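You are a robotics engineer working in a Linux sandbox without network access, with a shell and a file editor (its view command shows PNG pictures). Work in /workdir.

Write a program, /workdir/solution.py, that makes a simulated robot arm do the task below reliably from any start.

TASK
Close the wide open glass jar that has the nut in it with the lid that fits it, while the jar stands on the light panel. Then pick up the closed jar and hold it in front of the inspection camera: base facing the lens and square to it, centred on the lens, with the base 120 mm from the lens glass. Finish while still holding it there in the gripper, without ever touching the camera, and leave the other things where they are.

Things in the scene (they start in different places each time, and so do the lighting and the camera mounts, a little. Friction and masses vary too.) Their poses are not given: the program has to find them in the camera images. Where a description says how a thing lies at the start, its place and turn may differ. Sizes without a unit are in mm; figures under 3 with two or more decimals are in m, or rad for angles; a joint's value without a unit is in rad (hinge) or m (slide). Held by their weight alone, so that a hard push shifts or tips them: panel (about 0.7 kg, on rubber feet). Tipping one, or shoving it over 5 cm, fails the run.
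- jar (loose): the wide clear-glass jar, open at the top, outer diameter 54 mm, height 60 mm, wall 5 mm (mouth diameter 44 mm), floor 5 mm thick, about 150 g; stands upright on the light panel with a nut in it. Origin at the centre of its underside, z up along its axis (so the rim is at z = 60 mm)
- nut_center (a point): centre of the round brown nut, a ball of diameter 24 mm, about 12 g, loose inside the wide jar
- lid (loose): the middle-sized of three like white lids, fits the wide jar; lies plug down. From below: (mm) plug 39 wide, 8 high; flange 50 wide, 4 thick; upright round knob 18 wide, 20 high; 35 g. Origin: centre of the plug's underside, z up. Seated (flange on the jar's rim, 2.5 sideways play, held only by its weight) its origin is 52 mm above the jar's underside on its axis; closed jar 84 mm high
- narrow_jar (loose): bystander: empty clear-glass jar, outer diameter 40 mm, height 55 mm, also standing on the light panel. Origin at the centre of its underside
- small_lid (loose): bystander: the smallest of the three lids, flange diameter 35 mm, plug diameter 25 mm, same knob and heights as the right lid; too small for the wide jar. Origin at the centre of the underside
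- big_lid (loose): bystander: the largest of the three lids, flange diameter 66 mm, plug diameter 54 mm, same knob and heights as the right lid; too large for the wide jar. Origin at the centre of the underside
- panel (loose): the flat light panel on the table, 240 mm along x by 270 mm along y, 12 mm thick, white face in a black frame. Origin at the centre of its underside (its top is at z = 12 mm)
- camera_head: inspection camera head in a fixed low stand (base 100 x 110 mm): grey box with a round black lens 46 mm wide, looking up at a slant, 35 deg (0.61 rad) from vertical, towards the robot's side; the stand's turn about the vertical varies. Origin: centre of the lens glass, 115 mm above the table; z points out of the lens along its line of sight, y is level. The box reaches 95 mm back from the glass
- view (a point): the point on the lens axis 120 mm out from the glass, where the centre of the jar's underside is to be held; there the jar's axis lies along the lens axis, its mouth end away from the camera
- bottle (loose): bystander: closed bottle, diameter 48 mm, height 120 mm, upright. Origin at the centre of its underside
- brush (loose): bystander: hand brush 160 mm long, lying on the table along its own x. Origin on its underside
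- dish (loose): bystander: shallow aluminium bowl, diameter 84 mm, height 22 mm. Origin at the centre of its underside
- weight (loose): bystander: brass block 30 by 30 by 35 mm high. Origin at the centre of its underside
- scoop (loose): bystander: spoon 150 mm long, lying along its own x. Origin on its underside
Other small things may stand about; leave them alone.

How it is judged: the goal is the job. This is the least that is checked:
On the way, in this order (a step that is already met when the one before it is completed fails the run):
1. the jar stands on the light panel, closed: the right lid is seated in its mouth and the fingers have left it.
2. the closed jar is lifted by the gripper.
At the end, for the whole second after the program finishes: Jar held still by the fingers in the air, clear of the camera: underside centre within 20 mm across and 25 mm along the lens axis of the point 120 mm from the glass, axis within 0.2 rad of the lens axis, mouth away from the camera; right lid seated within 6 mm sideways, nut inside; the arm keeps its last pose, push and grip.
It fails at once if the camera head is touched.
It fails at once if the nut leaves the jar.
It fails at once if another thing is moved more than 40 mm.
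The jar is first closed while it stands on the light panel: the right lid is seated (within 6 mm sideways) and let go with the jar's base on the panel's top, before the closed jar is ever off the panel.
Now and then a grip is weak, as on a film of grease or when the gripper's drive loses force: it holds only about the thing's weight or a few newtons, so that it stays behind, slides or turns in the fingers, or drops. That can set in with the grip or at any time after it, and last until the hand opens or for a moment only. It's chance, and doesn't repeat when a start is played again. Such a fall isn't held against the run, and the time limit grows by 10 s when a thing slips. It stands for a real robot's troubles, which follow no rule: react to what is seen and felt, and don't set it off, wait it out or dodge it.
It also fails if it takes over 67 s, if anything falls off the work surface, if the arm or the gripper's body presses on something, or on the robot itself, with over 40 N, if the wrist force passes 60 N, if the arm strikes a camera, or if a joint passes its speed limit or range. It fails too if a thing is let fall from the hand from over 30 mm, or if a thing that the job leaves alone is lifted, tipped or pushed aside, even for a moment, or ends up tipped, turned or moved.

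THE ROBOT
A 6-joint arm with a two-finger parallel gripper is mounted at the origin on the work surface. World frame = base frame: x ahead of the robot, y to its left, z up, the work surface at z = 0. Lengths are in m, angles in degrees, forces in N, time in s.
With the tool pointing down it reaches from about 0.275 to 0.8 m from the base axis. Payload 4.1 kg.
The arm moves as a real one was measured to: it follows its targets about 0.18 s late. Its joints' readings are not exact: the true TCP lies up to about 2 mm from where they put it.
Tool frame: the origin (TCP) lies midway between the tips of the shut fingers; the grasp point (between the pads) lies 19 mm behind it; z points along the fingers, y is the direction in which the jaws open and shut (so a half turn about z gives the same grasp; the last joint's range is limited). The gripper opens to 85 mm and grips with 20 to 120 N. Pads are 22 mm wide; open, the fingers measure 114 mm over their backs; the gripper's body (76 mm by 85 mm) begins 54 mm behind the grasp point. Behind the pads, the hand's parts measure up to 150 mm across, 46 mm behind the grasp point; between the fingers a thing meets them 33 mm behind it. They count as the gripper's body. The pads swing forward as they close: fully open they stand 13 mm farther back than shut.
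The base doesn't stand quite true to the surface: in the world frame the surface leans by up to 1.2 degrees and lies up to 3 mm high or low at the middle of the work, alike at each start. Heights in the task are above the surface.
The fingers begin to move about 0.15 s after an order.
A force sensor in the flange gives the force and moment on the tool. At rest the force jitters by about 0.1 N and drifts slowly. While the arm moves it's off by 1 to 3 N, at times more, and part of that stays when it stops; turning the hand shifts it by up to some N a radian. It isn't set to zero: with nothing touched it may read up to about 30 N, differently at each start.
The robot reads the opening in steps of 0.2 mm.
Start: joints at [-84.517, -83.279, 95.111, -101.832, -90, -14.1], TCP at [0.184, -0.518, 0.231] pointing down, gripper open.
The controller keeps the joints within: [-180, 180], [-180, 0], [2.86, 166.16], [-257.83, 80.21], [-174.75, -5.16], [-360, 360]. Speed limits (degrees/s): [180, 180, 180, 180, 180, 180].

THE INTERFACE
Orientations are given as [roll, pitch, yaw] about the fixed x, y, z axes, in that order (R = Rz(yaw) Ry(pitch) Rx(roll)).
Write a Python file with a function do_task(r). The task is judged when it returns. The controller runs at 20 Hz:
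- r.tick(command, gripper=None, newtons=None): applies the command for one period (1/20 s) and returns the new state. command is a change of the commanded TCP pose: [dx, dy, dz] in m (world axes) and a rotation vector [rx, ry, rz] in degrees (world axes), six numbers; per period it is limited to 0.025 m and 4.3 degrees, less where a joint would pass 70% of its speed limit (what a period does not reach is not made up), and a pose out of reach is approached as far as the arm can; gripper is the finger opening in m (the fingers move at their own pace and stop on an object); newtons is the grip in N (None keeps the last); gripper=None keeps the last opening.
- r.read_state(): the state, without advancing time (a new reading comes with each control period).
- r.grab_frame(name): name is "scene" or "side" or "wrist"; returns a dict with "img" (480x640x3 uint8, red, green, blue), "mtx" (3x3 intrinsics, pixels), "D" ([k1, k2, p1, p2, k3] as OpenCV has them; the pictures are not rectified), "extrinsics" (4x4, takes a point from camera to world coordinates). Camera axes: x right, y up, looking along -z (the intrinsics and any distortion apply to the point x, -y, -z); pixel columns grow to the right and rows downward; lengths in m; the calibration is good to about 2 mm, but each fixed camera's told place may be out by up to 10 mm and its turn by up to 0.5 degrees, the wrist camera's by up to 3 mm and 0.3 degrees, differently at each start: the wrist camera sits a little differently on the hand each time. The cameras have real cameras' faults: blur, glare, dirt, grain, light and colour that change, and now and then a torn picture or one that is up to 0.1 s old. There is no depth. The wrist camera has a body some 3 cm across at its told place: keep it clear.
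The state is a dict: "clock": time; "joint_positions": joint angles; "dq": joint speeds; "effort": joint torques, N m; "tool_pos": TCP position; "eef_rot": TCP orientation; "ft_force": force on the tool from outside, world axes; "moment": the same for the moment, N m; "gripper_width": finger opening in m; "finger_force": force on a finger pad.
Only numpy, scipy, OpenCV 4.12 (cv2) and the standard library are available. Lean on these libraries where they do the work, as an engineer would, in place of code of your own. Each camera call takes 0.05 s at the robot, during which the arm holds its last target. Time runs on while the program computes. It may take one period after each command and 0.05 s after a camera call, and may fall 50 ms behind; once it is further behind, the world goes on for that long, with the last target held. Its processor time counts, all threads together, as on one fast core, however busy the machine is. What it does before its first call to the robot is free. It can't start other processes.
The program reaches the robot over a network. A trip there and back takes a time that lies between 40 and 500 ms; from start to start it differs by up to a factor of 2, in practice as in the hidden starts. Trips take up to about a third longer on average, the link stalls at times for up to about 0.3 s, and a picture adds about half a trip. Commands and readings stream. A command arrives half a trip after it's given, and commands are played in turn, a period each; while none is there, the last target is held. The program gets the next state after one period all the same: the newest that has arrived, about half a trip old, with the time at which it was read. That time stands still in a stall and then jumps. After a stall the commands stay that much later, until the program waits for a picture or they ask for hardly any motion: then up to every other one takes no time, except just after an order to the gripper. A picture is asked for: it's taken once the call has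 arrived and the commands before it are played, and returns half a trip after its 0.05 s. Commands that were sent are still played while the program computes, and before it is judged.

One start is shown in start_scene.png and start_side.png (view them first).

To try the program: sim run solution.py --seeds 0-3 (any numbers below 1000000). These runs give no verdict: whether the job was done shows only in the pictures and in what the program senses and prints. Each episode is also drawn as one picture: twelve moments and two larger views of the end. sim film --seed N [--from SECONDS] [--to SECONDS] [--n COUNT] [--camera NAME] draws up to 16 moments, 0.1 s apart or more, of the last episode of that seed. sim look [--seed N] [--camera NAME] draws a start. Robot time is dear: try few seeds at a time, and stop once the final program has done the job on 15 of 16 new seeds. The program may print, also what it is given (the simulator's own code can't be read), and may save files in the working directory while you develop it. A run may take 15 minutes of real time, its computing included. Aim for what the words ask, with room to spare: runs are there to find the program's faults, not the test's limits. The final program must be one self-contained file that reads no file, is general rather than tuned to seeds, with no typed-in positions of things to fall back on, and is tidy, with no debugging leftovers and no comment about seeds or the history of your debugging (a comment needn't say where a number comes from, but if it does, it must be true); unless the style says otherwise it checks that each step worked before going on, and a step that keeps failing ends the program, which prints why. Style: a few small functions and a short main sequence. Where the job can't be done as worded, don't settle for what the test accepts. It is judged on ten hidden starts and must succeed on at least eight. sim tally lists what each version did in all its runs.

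View /workdir/start_scene.png

View /workdir/start_side.png

```bash
cd /workdir; ls -la; sim --help; sim run --help; sim look --help; sim film --help; nproc; python3 -c "import numpy,scipy,cv2;print(numpy.__version__,scipy.__version__,cv2.__version__)"
```

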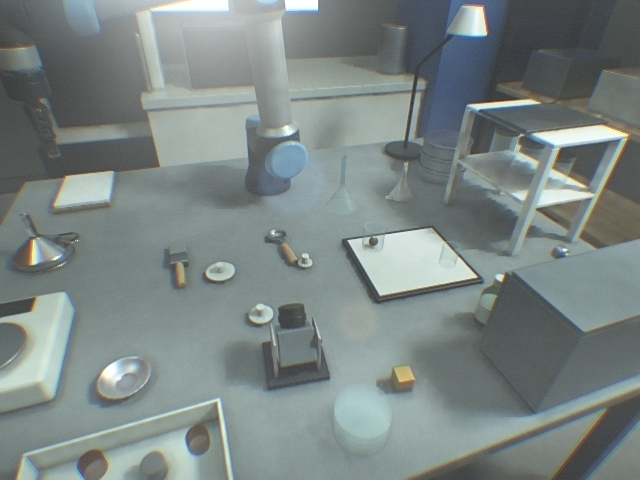

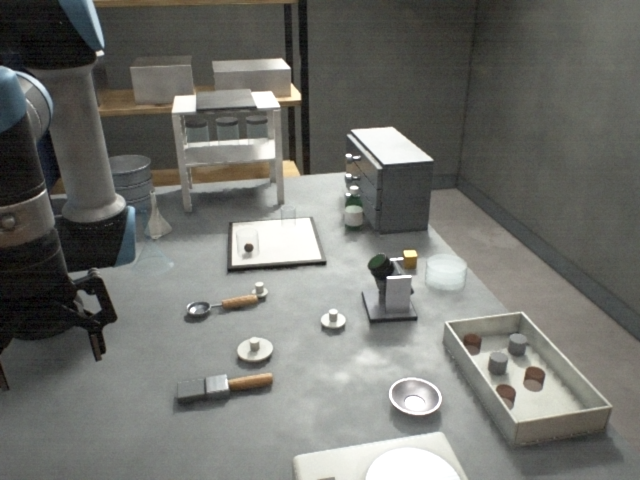

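```text
total 808
drwxr-xr-x  3 agent agent   4096 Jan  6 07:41 .
drwxr-xr-x 23 root  root    4096 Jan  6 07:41 ..
drwxr-xr-x  2 agent agent   4096 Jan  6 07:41 pics
-rw-r--r--  1 agent agent 408546 Jan  1  1970 start_scene.png
-rw-r--r--  1 agent agent 404791 Jan  1  1970 start_side.png
usage: sim [-h] {run,look,film,tally} ...

positional arguments:
  {run,look,film,tally}

options:
  -h, --help            show this help message and exit
usage: sim run [-h] [--seeds SEEDS] [--film] program

positional arguments:
  program

options:
  -h, --help     show this help message and exit
  --seeds SEEDS
  --film
usage: sim look [-h] [--seed SEED] [--camera CAMERA]

options:
  -h, --help       show this help message and exit
  --seed SEED
  --camera CAMERA
usage: sim film [-h] [--seed SEED] [--from START] [--to STOP] [--n N]
                [--camera CAMERA]

options:
  -h, --help       show this help message and exit
  --seed SEED
  --from START
  --to STOP
  --n N
  --camera CAMERA
4
2.3.5 1.16.1 4.12.0
```

```bash
cd /workdir; for s in 1 2 3 4 5 6; do for c in scene side; do sim look --seed $s --camera $c; done; done; sim look --seed 1 --camera wrist; ls pics; sim tally
```

```text
picture: /workdir/pics/look_1.png
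picture: /workdir/pics/look_2.png
picture: /workdir/pics/look_3.png
picture: /workdir/pics/look_4.png
picture: /workdir/pics/look_5.png
picture: /workdir/pics/look_6.png
picture: /workdir/pics/look_7.png
picture: /workdir/pics/look_8.png
picture: /workdir/pics/look_9.png
picture: /workdir/pics/look_10.png
picture: /workdir/pics/look_11.png
picture: /workdir/pics/look_12.png
picture: /workdir/pics/look_13.png
look_1.png
look_10.png
look_11.png
look_12.png
look_13.png
look_2.png
look_3.png
look_4.png
look_5.png
look_6.png
look_7.png
look_8.png
look_9.png
no runs yet
```

```bash
cd /workdir; python3 -c "
import cv2,numpy as np
I=[cv2.imread(f'pics/look_{i}.png') for i in range(1,14)]
print([i.shape for i in I])
cv2.imwrite('a.png',np.vstack([np.hstack([I[0],I[2],I[4]]),np.hstack([I[6],I[8],I[10]])]))
cv2.imwrite('b.png',np.vstack([np.hstack([I[1],I[3],I[5]]),np.hstack([I[7],I[9],I[11]])]))
"
```

View /workdir/a.png

View /workdir/b.png

View /workdir/pics/look_13.png

```text
[(480, 640, 3), (480, 640, 3), (480, 640, 3), (480, 640, 3), (480, 640, 3), (480, 640, 3), (480, 640, 3), (480, 640, 3), (480, 640, 3), (480, 640, 3), (480, 640, 3), (480, 640, 3), (480, 640, 3)]
```

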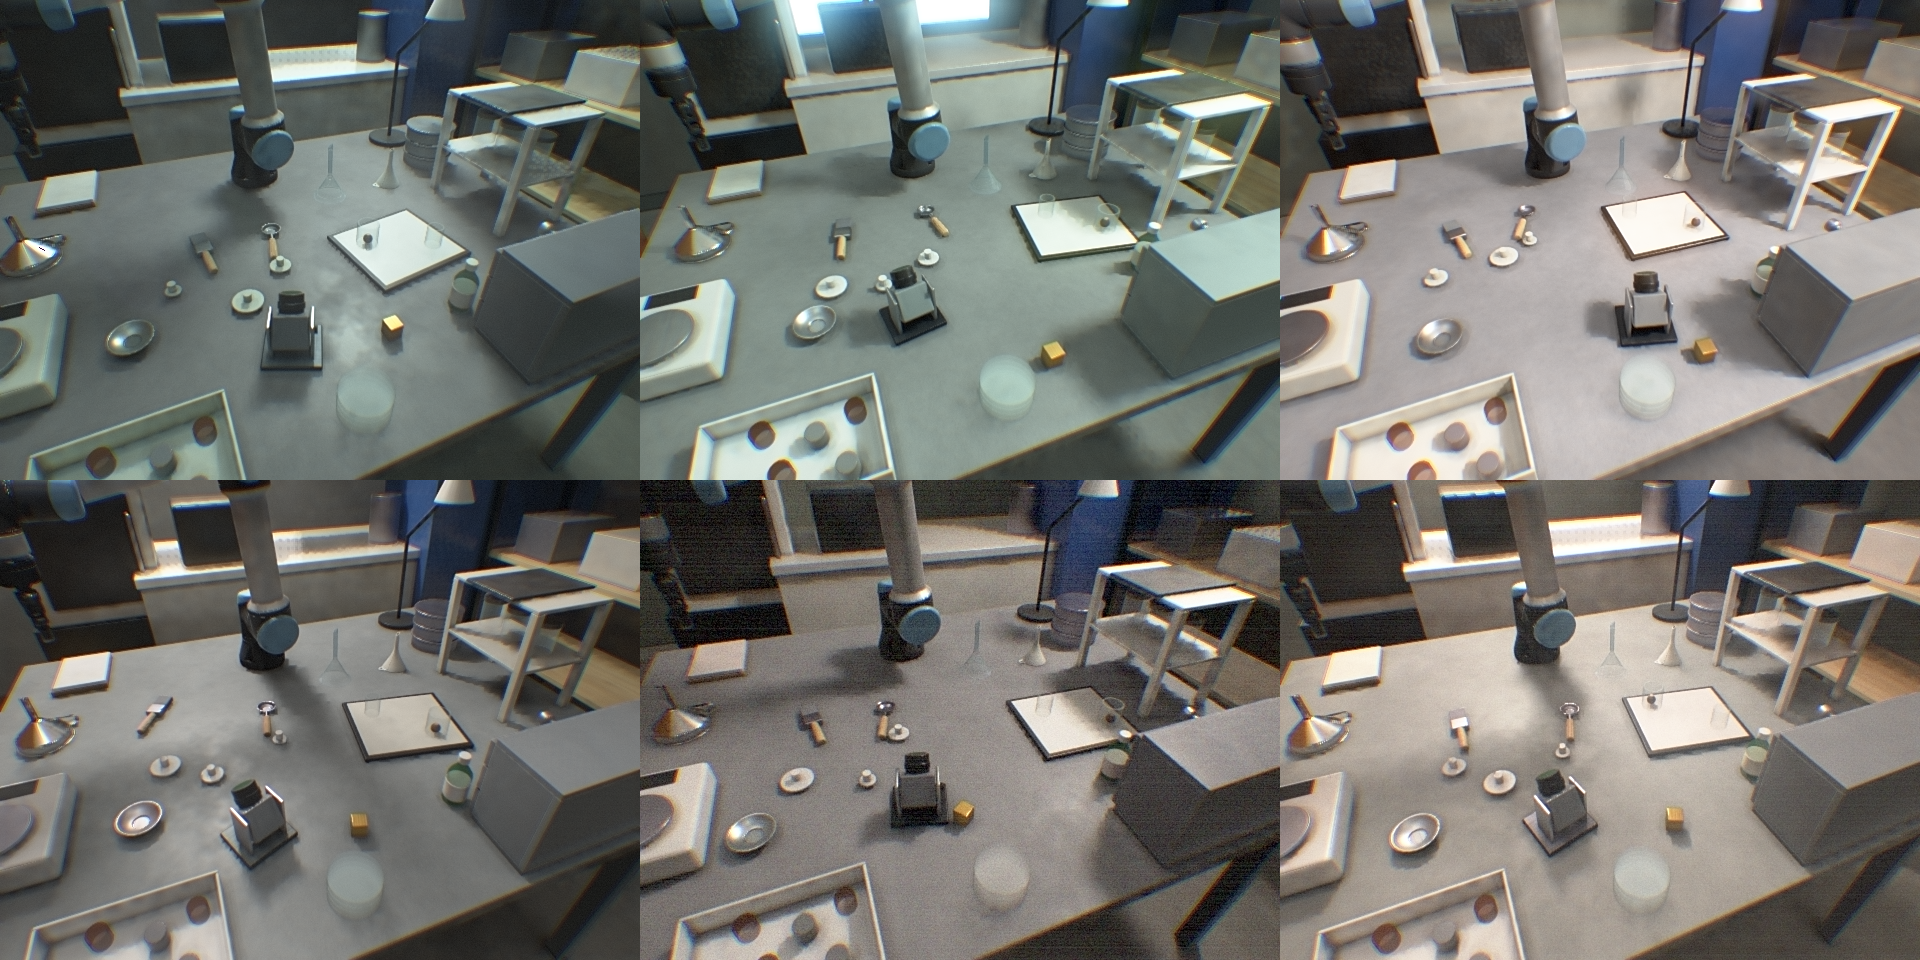

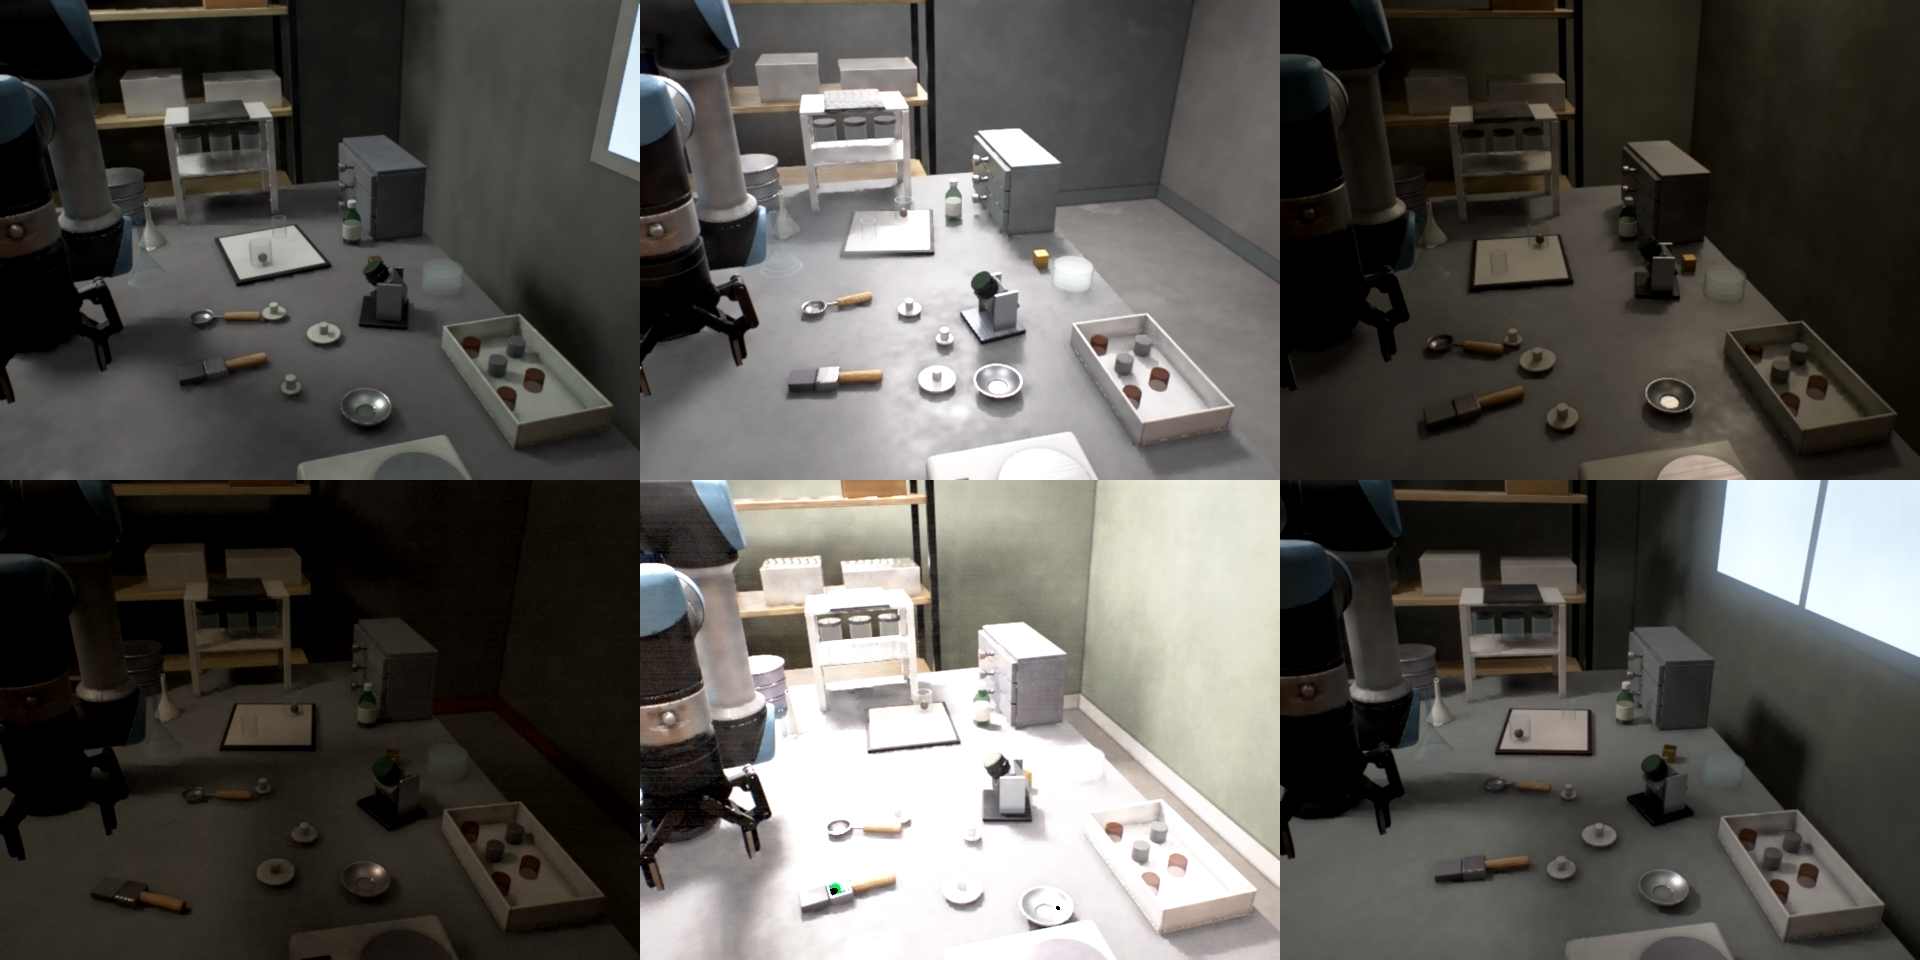

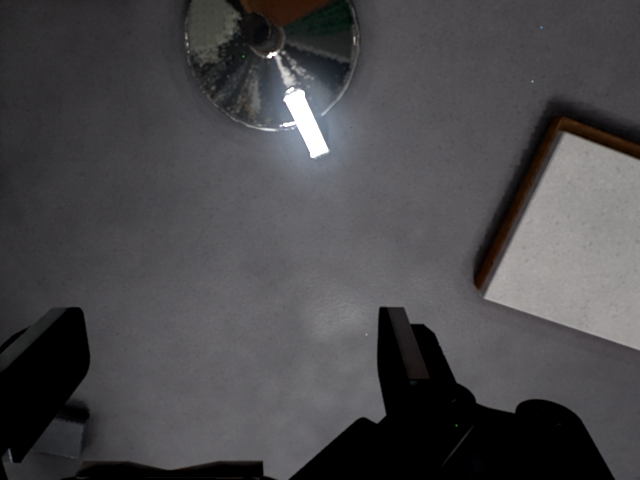

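```bash
cd /workdir; mkdir -p data; cat > probe.py <<'E'
import numpy as np, pickle, time
from scipy.spatial.transform import Rotation as Rot
np.set_printoptions(precision=4,suppress=True)
def do_task(r):
    s=r.read_state(); print(s)
    R=Rot.from_euler('xyz',s['eef_rot'],degrees=True).as_matrix()
    T=np.eye(4);T[:3,:3]=R;T[:3,3]=s['tool_pos']
    print(T)
    F={}
    for n in ('scene','side','wrist'):
        f=r.grab_frame(n);F[n]=f
        print(n,r.read_state()['clock'],list(f.keys()),f['mtx'],f['D'],f['extrinsics'],sep='\n')
    print(np.linalg.inv(T)@f['extrinsics'])
    pickle.dump(F,open('data/p0.pkl','wb'))
    for i in range(25):
        s=r.tick([0,0,0.005 if i<10 else 0,0,0,0]); print(round(s['clock'],3),np.array(s['tool_pos']),np.array(s['ft_force']))
E
sim run probe.py --seeds 1
```

```text
seed 1: ran (3.17 s)
  peaks (forces smoothed over 0.04 s; joint_speed as a share of its limit): {'wrist_N': 0.63, 'joint_speed': 0.08}
  printed:
    {'clock': 0.0, 'joint_positions': array([ -84.517 ,  -83.2794,   95.1108, -101.8316,  -90.0002,  -14.1003]), 'dq': array([-0.003 ,  0.0073, -0.0642,  0.0346,  0.0163,  0.045 ]), 'effort': array([ -0.4182, -27.5364, -22.7309,  -2.535 ,  -0.0015,   0.0095]), 'tool_pos': array([ 0.1844, -0.5182,  0.2313]), 'eef_rot': array([179.9997,  -0.0002, -70.4167]), 'ft_force': array([  1.774 , -12.3345,  -5.4622]), 'moment': array([ 0.0326, -0.0009,  0.0208]), 'finger_force': 0.0, 'gripper_width': 0.0854}
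    [[ 0.3352 -0.9422 -0.      0.1844]
     [-0.9422 -0.3352 -0.     -0.5182]
     [ 0.      0.     -1.      0.2313]
     [ 0.      0.      0.      1.    ]]
    scene
    0.1417
    ['img', 'mtx', 'D', 'extrinsics']
    [[386.82   0.   320.83]
     [  0.   386.19 240.46]
     [  0.     0.     1.  ]]
    [0. 0. 0. 0. 0.]
    [[ 0.3861 -0.5554  0.7365  1.1447]
     [ 0.9222  0.2146 -0.3216 -0.2587]
     [ 0.0206  0.8034  0.5951  0.5889]
     [ 0.      0.      0.      1.    ]]
    side
    0.325
    ['img', 'mtx', 'D', 'extrinsics']
    [[537.59   0.   319.5 ]
     [  0.   537.59 239.5 ]
     [  0.     0.     1.  ]]
    [0. 0. 0. 0. 0.]
    [[ 0.9748  0.1103 -0.1942  0.3667]
     [-0.2225  0.4079 -0.8855 -1.0339]
     [-0.0184  0.9063  0.4222  0.6216]
     [ 0.      0.      0.      1.    ]]
    wrist
    0.525
    ['img', 'mtx', 'D', 'extrinsics']
    [[493.37   0.   316.42]
     [  0.   493.37 217.2 ]
     [  0.     0.     1.  ]]
    [0. 0. 0. 0. 0.]
    [[-0.9419  0.3219  0.0958  0.1887]
     [-0.3358 -0.9019 -0.2715 -0.5954]
     [-0.001  -0.2879  0.9577  0.374 ]
     [ 0.      0.      0.      1.    ]]
    [[ 0.0007  0.9577  0.2879  0.0742]
     [ 1.     -0.001   0.0007  0.0218]
     [ 0.001   0.2879 -0.9577 -0.1427]
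     [ 0.      0.      0.      1.    ]]
    0.575 [ 0.1844 -0.5182  0.2313] [  1.8057 -12.4198  -5.2713]
    0.633 [ 0.1844 -0.5182  0.2313] [  1.6943 -12.1656  -5.5138]
    0.683 [ 0.1844 -0.5181  0.2313] [  1.9532 -12.0352  -5.9836]
    0.733 [ 0.1843 -0.5181  0.232 ] [  1.0604 -11.9447  -7.2047]
    0.783 [ 0.1843 -0.5181  0.2341] [  1.8136 -11.5155  -6.5888]
    0.833 [ 0.1843 -0.5181  0.2371] [  1.7538 -11.9067  -5.7895]
    0.875 [ 0.1844 -0.5181  0.2401] [  1.491  -11.742   -6.1069]
    0.917 [ 0.1844 -0.5182  0.2435] [  1.2784 -11.4625  -5.9675]
    0.983 [ 0.1844 -0.5182  0.2495] [  2.2753 -12.2311  -5.4756]
    1.033 [ 0.1844 -0.5183  0.2542] [  1.5587 -12.8437  -4.3544]
    1.075 [ 0.1844 -0.5183  0.2582] [  1.297  -11.2286  -5.4379]
    1.133 [ 0.1844 -0.5183  0.2639] [  1.4057 -11.6556  -5.7516]
    1.183 [ 0.1844 -0.5183  0.2688] [  0.9742 -11.7933  -5.7602]
    1.225 [ 0.1844 -0.5183  0.2726] [  1.1907 -11.9295  -4.5598]
    1.267 [ 0.1844 -0.5184  0.2755] [  2.0746 -11.7777  -4.6242]
    1.333 [ 0.1844 -0.5183  0.2784] [  2.4325 -12.2826  -4.4347]
    1.383 [ 0.1844 -0.5183  0.2796] [  2.3167 -11.7871  -4.7721]
    1.425 [ 0.1844 -0.5182  0.2802] [  2.4965 -11.8247  -5.4597]
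    1.467 [ 0.1844 -0.5182  0.2806] [  2.0283 -11.822   -5.7164]
    1.533 [ 0.1844 -0.5182  0.281 ] [  1.8653 -11.9055  -5.1852]
    1.583 [ 0.1844 -0.5182  0.2811] [  2.0402 -11.9689  -5.4574]
    1.633 [ 0.1844 -0.5182  0.2812] [  2.1669 -11.6032  -5.4761]
    1.683 [ 0.1844 -0.5182  0.2812] [  2.11   -12.0702  -5.515 ]
    1.725 [ 0.1844 -0.5182  0.2813] [  2.1377 -12.105   -5.5343]
    1.783 [ 0.1844 -0.5182  0.2813] [  2.1271 -12.06    -5.6068]
seed 1 drawn, picture: /workdir/pics/film_1_1.png
1 run
```

```bash
cd /workdir; cat > t.py <<'E'
import numpy as np,pickle,cv2
np.set_printoptions(precision=3,suppress=True)
F=pickle.load(open('data/p0.pkl','rb'))
def ray(f,u,v):
    K=f['mtx'];E=np.array(f['extrinsics']);return E[:3,3],E[:3,:3]@np.array([(u-K[0][2])/K[0][0],-(v-K[1][2])/K[1][1],-1])
def bp(f,u,v,z=0):
    o,d=ray(f,u,v);return o+d*(z-o[2])/d[2]
f=F['scene']
for n,p in dict(p1=(328,237),p2=(406,209),p3=(470,253),p4=(386,293),l1=(173,291),l2=(248,303),l3=(280,266),head=(292,350),bottle=(462,303),sh1=(497,235),sh2=(432,195),sh3=(572,215),cab=(474,333),cab2=(530,382),funnel=(331,195),f2=(385,186)).items(): print(n,bp(f,*p))
for z in (.2,.25,.3,.35): print(z,bp(f,530,120,z),bp(f,505,268,z))
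# orthophoto
xs=np.arange(1.0,-0.1,-0.0015);ys=np.arange(0.8,-0.7,-0.0015)
X,Y=np.meshgrid(xs,ys,indexing='ij');out=[]
for n in('scene','side'):
    f=F[n];E=np.linalg.inv(f['extrinsics']);P=np.stack([X,Y,0*X],-1)@E[:3,:3].T+E[:3,3];K=f['mtx']
    u=K[0][0]*P[...,0]/-P[...,2]+K[0][2];v=K[1][1]*P[...,1]/P[...,2]+K[1][2]
    o=cv2.remap(f['img'][...,::-1].copy(),u.astype('f4'),v.astype('f4'),1)
    for x in np.arange(0,1,.1): cv2.line(o,(0,int((1-x)/.0015)),(1000,int((1-x)/.0015)),(0,255,0));cv2.putText(o,'%.1f'%x,(0,int((1-x)/.0015)),0,.5,(0,255,255))
    for y in np.arange(-.6,.8,.1): cv2.line(o,(int((.8-y)/.0015),0),(int((.8-y)/.0015),1000),(0,255,0));cv2.putText(o,'%.1f'%y,(int((.8-y)/.0015),15),0,.5,(0,255,255))
    out.append(o)
cv2.imwrite('a.png',np.hstack(out))
E
python3 t.py
```

View /workdir/a.png

```text
p1 [0.409 0.083 0.   ]
p2 [0.363 0.349 0.   ]
p3 [0.598 0.385 0.   ]
p4 [0.644 0.118 0.   ]
l1 [ 0.47  -0.308  0.   ]
l2 [ 0.564 -0.167  0.   ]
l3 [ 0.474 -0.068  0.   ]
head [ 0.711 -0.122  0.   ]
bottle [0.73  0.253 0.   ]
sh1 [0.562 0.505 0.   ]
sh2 [0.322 0.47  0.   ]
sh3 [0.563 0.782 0.   ]
cab [0.804 0.221 0.   ]
cab2 [0.927 0.238 0.   ]
funnel [0.212 0.178 0.   ]
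f2 [0.221 0.363 0.   ]
0.2 [0.327 0.776 0.2  ] [0.834 0.192 0.2  ]
0.25 [0.432 0.643 0.25 ] [0.874 0.134 0.25 ]
0.3 [0.537 0.51  0.3  ] [0.914 0.076 0.3  ]
0.35 [0.642 0.377 0.35 ] [0.954 0.018 0.35 ]
```

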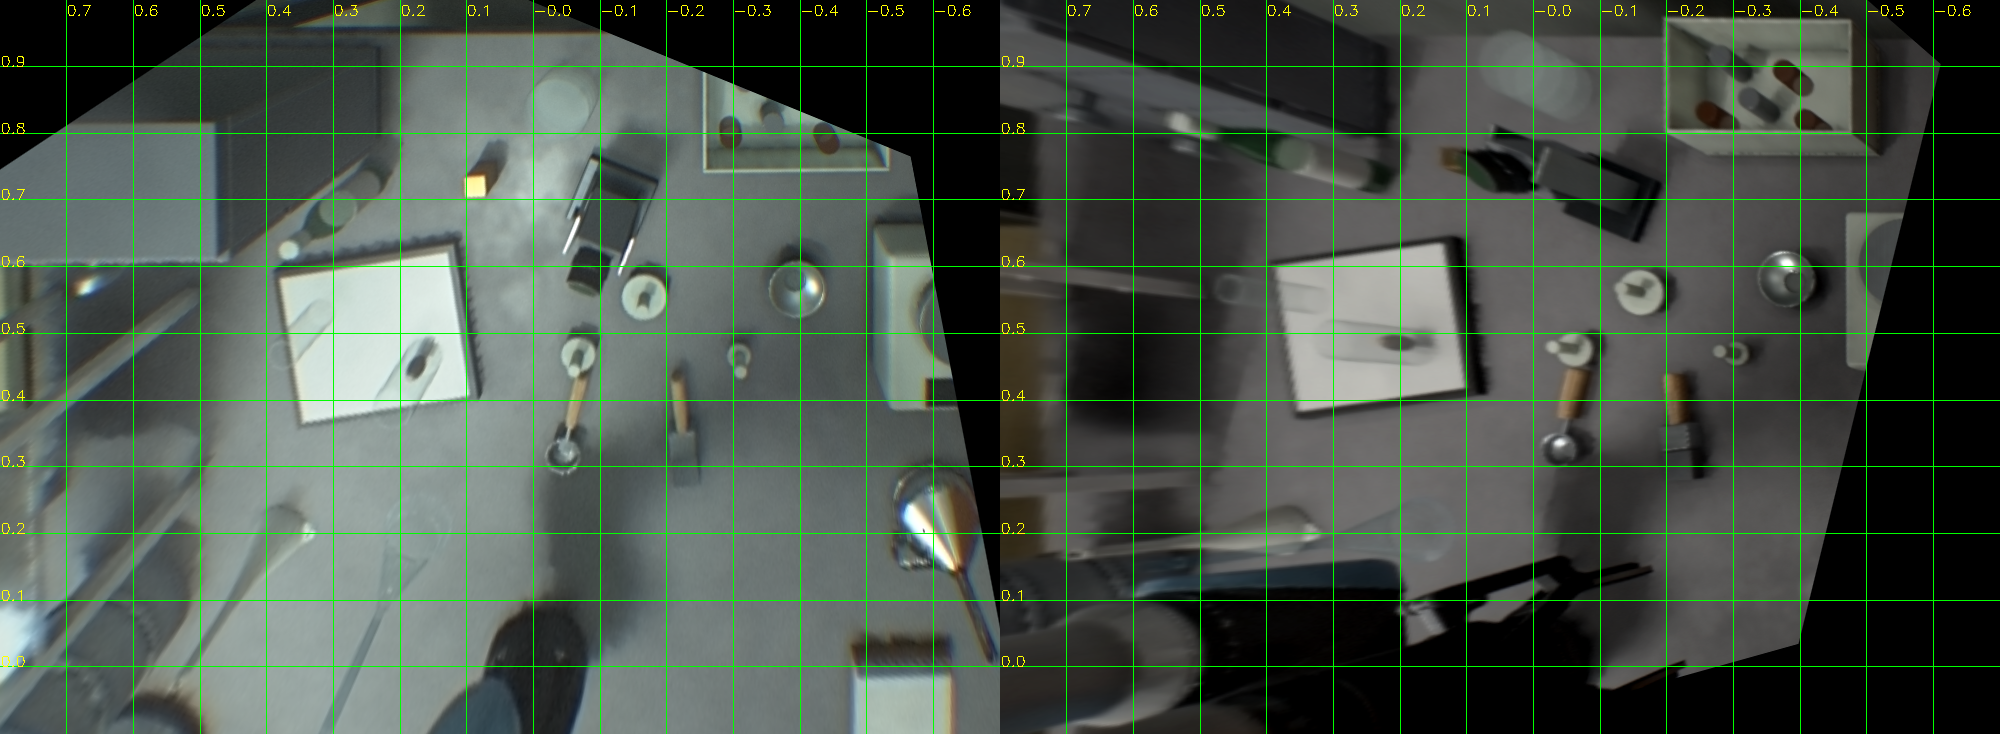

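```bash
cd /workdir; cat > probe.py <<'E'
import numpy as np, pickle, time
from scipy.spatial.transform import Rotation as Rot
np.set_printoptions(precision=4,suppress=True)
def pose(s): return np.array(s['tool_pos']),Rot.from_euler('xyz',s['eef_rot'],degrees=True)
def do_task(r):
    s=r.read_state(); P,R=pose(s)
    F=[]
    def move(p,q):
        nonlocal P,R
        p=np.array(p);d=p-P;w=(q*R.inv()).as_rotvec(degrees=True)
        n=int(max(np.linalg.norm(d)/.018,np.linalg.norm(w)/3.2,6)*1.5)+1
        t=np.arange(n+1)/n;t=t*t*(3-2*t)
        for k in np.diff(t): r.tick(list(d*k)+list(w*k))
        P,R=p,q
        for i in range(8): s=r.tick([0]*6)
    def snap(n='wrist'):
        f=r.grab_frame(n);s=r.tick([0]*6);f['s']=s;f['name']=n;F.append(f);print(s['clock'],pose(s)[0]-P,s['joint_positions'],s['ft_force'])
    def ori(tilt,yaw=0): return Rot.from_euler('z',yaw,degrees=True)*Rot.from_euler('y',-tilt,degrees=True)*Rot.from_euler('x',180,degrees=True)
    snap('scene');snap('side')
    move([.45,-.19,.30],ori(17));snap()
    move([.50,-.04,.30],ori(40));snap()
    move([.45,.25,.30],ori(17));snap()
    move([.46,.18,.17],ori(10));snap()
    move([.46,.32,.17],ori(10));snap()
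    import os
    pickle.dump(F,open('data/s_%d.pkl'%int(time.time()*1000),'wb'))
E
sim run probe.py --seeds 1-5; ls data
```

```text
seed 1: ran (10.12 s)
  peaks (forces smoothed over 0.04 s; joint_speed as a share of its limit): {'wrist_N': 1.49, 'joint_speed': 0.35}
  printed:
    0.1917 [0. 0. 0.] [ -84.517   -83.2794   95.1108 -101.8316  -90.0002  -14.1003] [  1.8151 -12.3498  -5.5546]
    0.425 [0. 0. 0.] [ -84.517   -83.2794   95.1108 -101.8316  -90.0002  -14.1003] [  1.7222 -12.2164  -5.598 ]
    2.9083 [-0. -0. -0.] [ -45.9737 -102.8161  108.1955 -107.3746  -77.867   -44.6859] [ 1.7275 -8.3987 -5.0116]
    4.275 [-0.     -0.0001 -0.    ] [ -31.2574 -112.2431  127.8037 -141.1951  -70.524   -24.9457] [ 0.8009 -8.4734 -4.5927]
    6.175 [ 0.     -0.0001 -0.    ] [  16.572   -97.94    105.3594 -113.7564  -94.7842   15.8831] [ 1.6986 -8.4922 -4.722 ]
    7.4583 [-0.      0.0001  0.0001] [   6.2622  -93.2778  118.2055 -124.8741  -91.0872    6.1687] [ 2.255  -8.6619 -4.3481]
    8.7417 [ 0.     -0.0001 -0.    ] [  22.9195  -83.3977  107.8029 -123.6296  -93.8766   22.6046] [ 2.4776 -8.658  -4.8388]
seed 2: ran (10.83 s)
  peaks (forces smoothed over 0.04 s; joint_speed as a share of its limit): {'wrist_N': 1.49, 'joint_speed': 0.37}
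  printed:
    0.3 [0. 0. 0.] [ -84.517   -83.2794   95.1108 -101.8316  -90.0002  -14.1003] [ -0.3948  -4.6389 -18.2173]
    0.6167 [0. 0. 0.] [ -84.517   -83.2794   95.1108 -101.8316  -90.0002  -14.1003] [ -0.5763  -4.4942 -18.2548]
    3.1417 [-0. -0. -0.] [ -45.973  -102.8161  108.1955 -107.3746  -77.867   -44.6859] [ -0.9562  -4.0428 -18.5612]
    4.6 [-0.     -0.0001 -0.    ] [ -31.2532 -112.2438  127.8085 -141.2068  -70.524   -24.9388] [ -0.4369  -3.1107 -17.0817]
    6.6167 [ 0.     -0.0001 -0.    ] [  16.5672  -97.9442  105.3642 -113.7626  -94.7828   15.8776] [ -1.5428  -3.8663 -18.313 ]
    7.9833 [-0.      0.0001  0.0001] [   6.2601  -93.2757  118.2083 -124.8768  -91.0859    6.1666] [ -0.7048  -3.5145 -18.0429]
    9.3583 [ 0.     -0.0001 -0.    ] [  22.9215  -83.3956  107.8009 -123.6289  -93.878    22.6073] [ -0.6396  -4.0933 -18.1802]
seed 3: ran (10.35 s)
  peaks (forces smoothed over 0.04 s; joint_speed as a share of its limit): {'wrist_N': 1.42, 'joint_speed': 0.38}
  printed:
    0.2 [0. 0. 0.] [ -84.517   -83.2794   95.1108 -101.8316  -90.0002  -14.1009] [6.0604 0.0203 1.0462]
    0.45 [0. 0. 0.] [ -84.517   -83.2794   95.1108 -101.8316  -90.0002  -14.1003] [5.8883 0.2246 0.8816]
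    2.9667 [-0. -0. -0.] [ -45.9723 -102.8168  108.1955 -107.3746  -77.867   -44.6866] [ 5.0017 -0.4568 -0.1415]
    4.3583 [-0.     -0.0001 -0.    ] [ -31.2539 -112.2438  127.8065 -141.2041  -70.524   -24.9409] [ 4.6806 -0.5335  0.1954]
    6.2917 [ 0.     -0.0001 -0.    ] [  16.5734  -97.9393  105.358  -113.755   -94.7849   15.8851] [5.045  0.3756 0.5875]
    7.6333 [0.     0.     0.0001] [   6.2581  -93.2743  118.2104 -124.8803  -91.0852    6.1639] [ 5.1153 -0.1102 -0.0388]
    8.9333 [-0.     -0.0001 -0.    ] [  22.9181  -83.399   107.805  -123.6303  -93.8766   22.6032] [4.7658 0.2695 0.0921]
seed 4: ran (10.19 s)
  peaks (forces smoothed over 0.04 s; joint_speed as a share of its limit): {'wrist_N': 1.48, 'joint_speed': 0.38}
  printed:
    0.1917 [0. 0. 0.] [ -84.517   -83.2794   95.1108 -101.8316  -90.0002  -14.1003] [-15.3227  -1.4856  -4.5073]
    0.425 [0. 0. 0.] [ -84.517   -83.2794   95.1108 -101.8316  -90.0002  -14.1003] [-15.1407  -1.452   -4.5286]
    2.8583 [-0.     -0.0001 -0.    ] [ -45.9764 -102.8168  108.1962 -107.3739  -77.867   -44.6845] [-13.1523  -1.9767  -4.147 ]
    4.3417 [-0. -0. -0.] [ -31.2477 -112.2445  127.8134 -141.2199  -70.524   -24.9312] [-13.0203  -2.6023  -4.2662]
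    6.2583 [ 0.     -0.0001 -0.    ] [  16.572   -97.94    105.3594 -113.7571  -94.7842   15.8831] [-12.1597  -2.3459  -4.5983]
    7.5583 [-0.      0.      0.0001] [   6.2594  -93.2757  118.209  -124.8775  -91.0859    6.1659] [-12.5303  -1.6086  -4.6215]
    8.8083 [ 0.     -0.0001 -0.    ] [  22.916   -83.3997  107.8057 -123.6303  -93.8766   22.6011] [-12.4948  -3.0781  -4.4746]
seed 5: ran (10.68 s)
  peaks (forces smoothed over 0.04 s; joint_speed as a share of its limit): {'wrist_N': 1.48, 'joint_speed': 0.36}
  printed:
    0.1167 [-0.  0. -0.] [ -84.517   -83.2794   95.1108 -101.8316  -90.0002  -14.1003] [  2.8152 -14.7713  -3.0635]
    0.6167 [-0.  0. -0.] [ -84.517   -83.2794   95.1108 -101.8316  -90.0002  -14.1003] [  2.6011 -14.7545  -2.9679]
    3.1333 [-0.     -0.0001 -0.    ] [ -45.9764 -102.8168  108.1962 -107.3732  -77.8677  -44.6831] [  0.4468 -16.7915  -3.929 ]
    4.5667 [-0.     -0.0001 -0.    ] [ -31.2574 -112.2431  127.803  -141.1938  -70.524   -24.945 ] [  0.098  -16.944   -4.3496]
    6.55 [ 0. -0. -0.] [  16.5748  -97.938   105.3559 -113.7537  -94.7842   15.8872] [  0.9144 -16.6476  -3.5144]
    7.9083 [-0.      0.      0.0001] [   6.2594  -93.275   118.209  -124.8782  -91.0852    6.1659] [  0.8327 -17.1219  -3.4209]
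    9.225 [-0.     -0.0002 -0.    ] [  22.9036  -83.4087  107.8167 -123.6317  -93.8739   22.5867] [  1.7077 -16.3558  -3.1048]
seed 1 drawn, picture: /workdir/pics/film_6_1.png
seed 2 drawn, picture: /workdir/pics/film_6_2.png
seed 3 drawn, picture: /workdir/pics/film_6_3.png
seed 4 drawn, picture: /workdir/pics/film_6_4.png
seed 5 drawn, picture: /workdir/pics/film_6_5.png
5 run
p0.pkl
s_1799221465465.pkl
s_1799221465954.pkl
s_1799221466141.pkl
s_1799221466154.pkl
s_1799221473647.pkl
```

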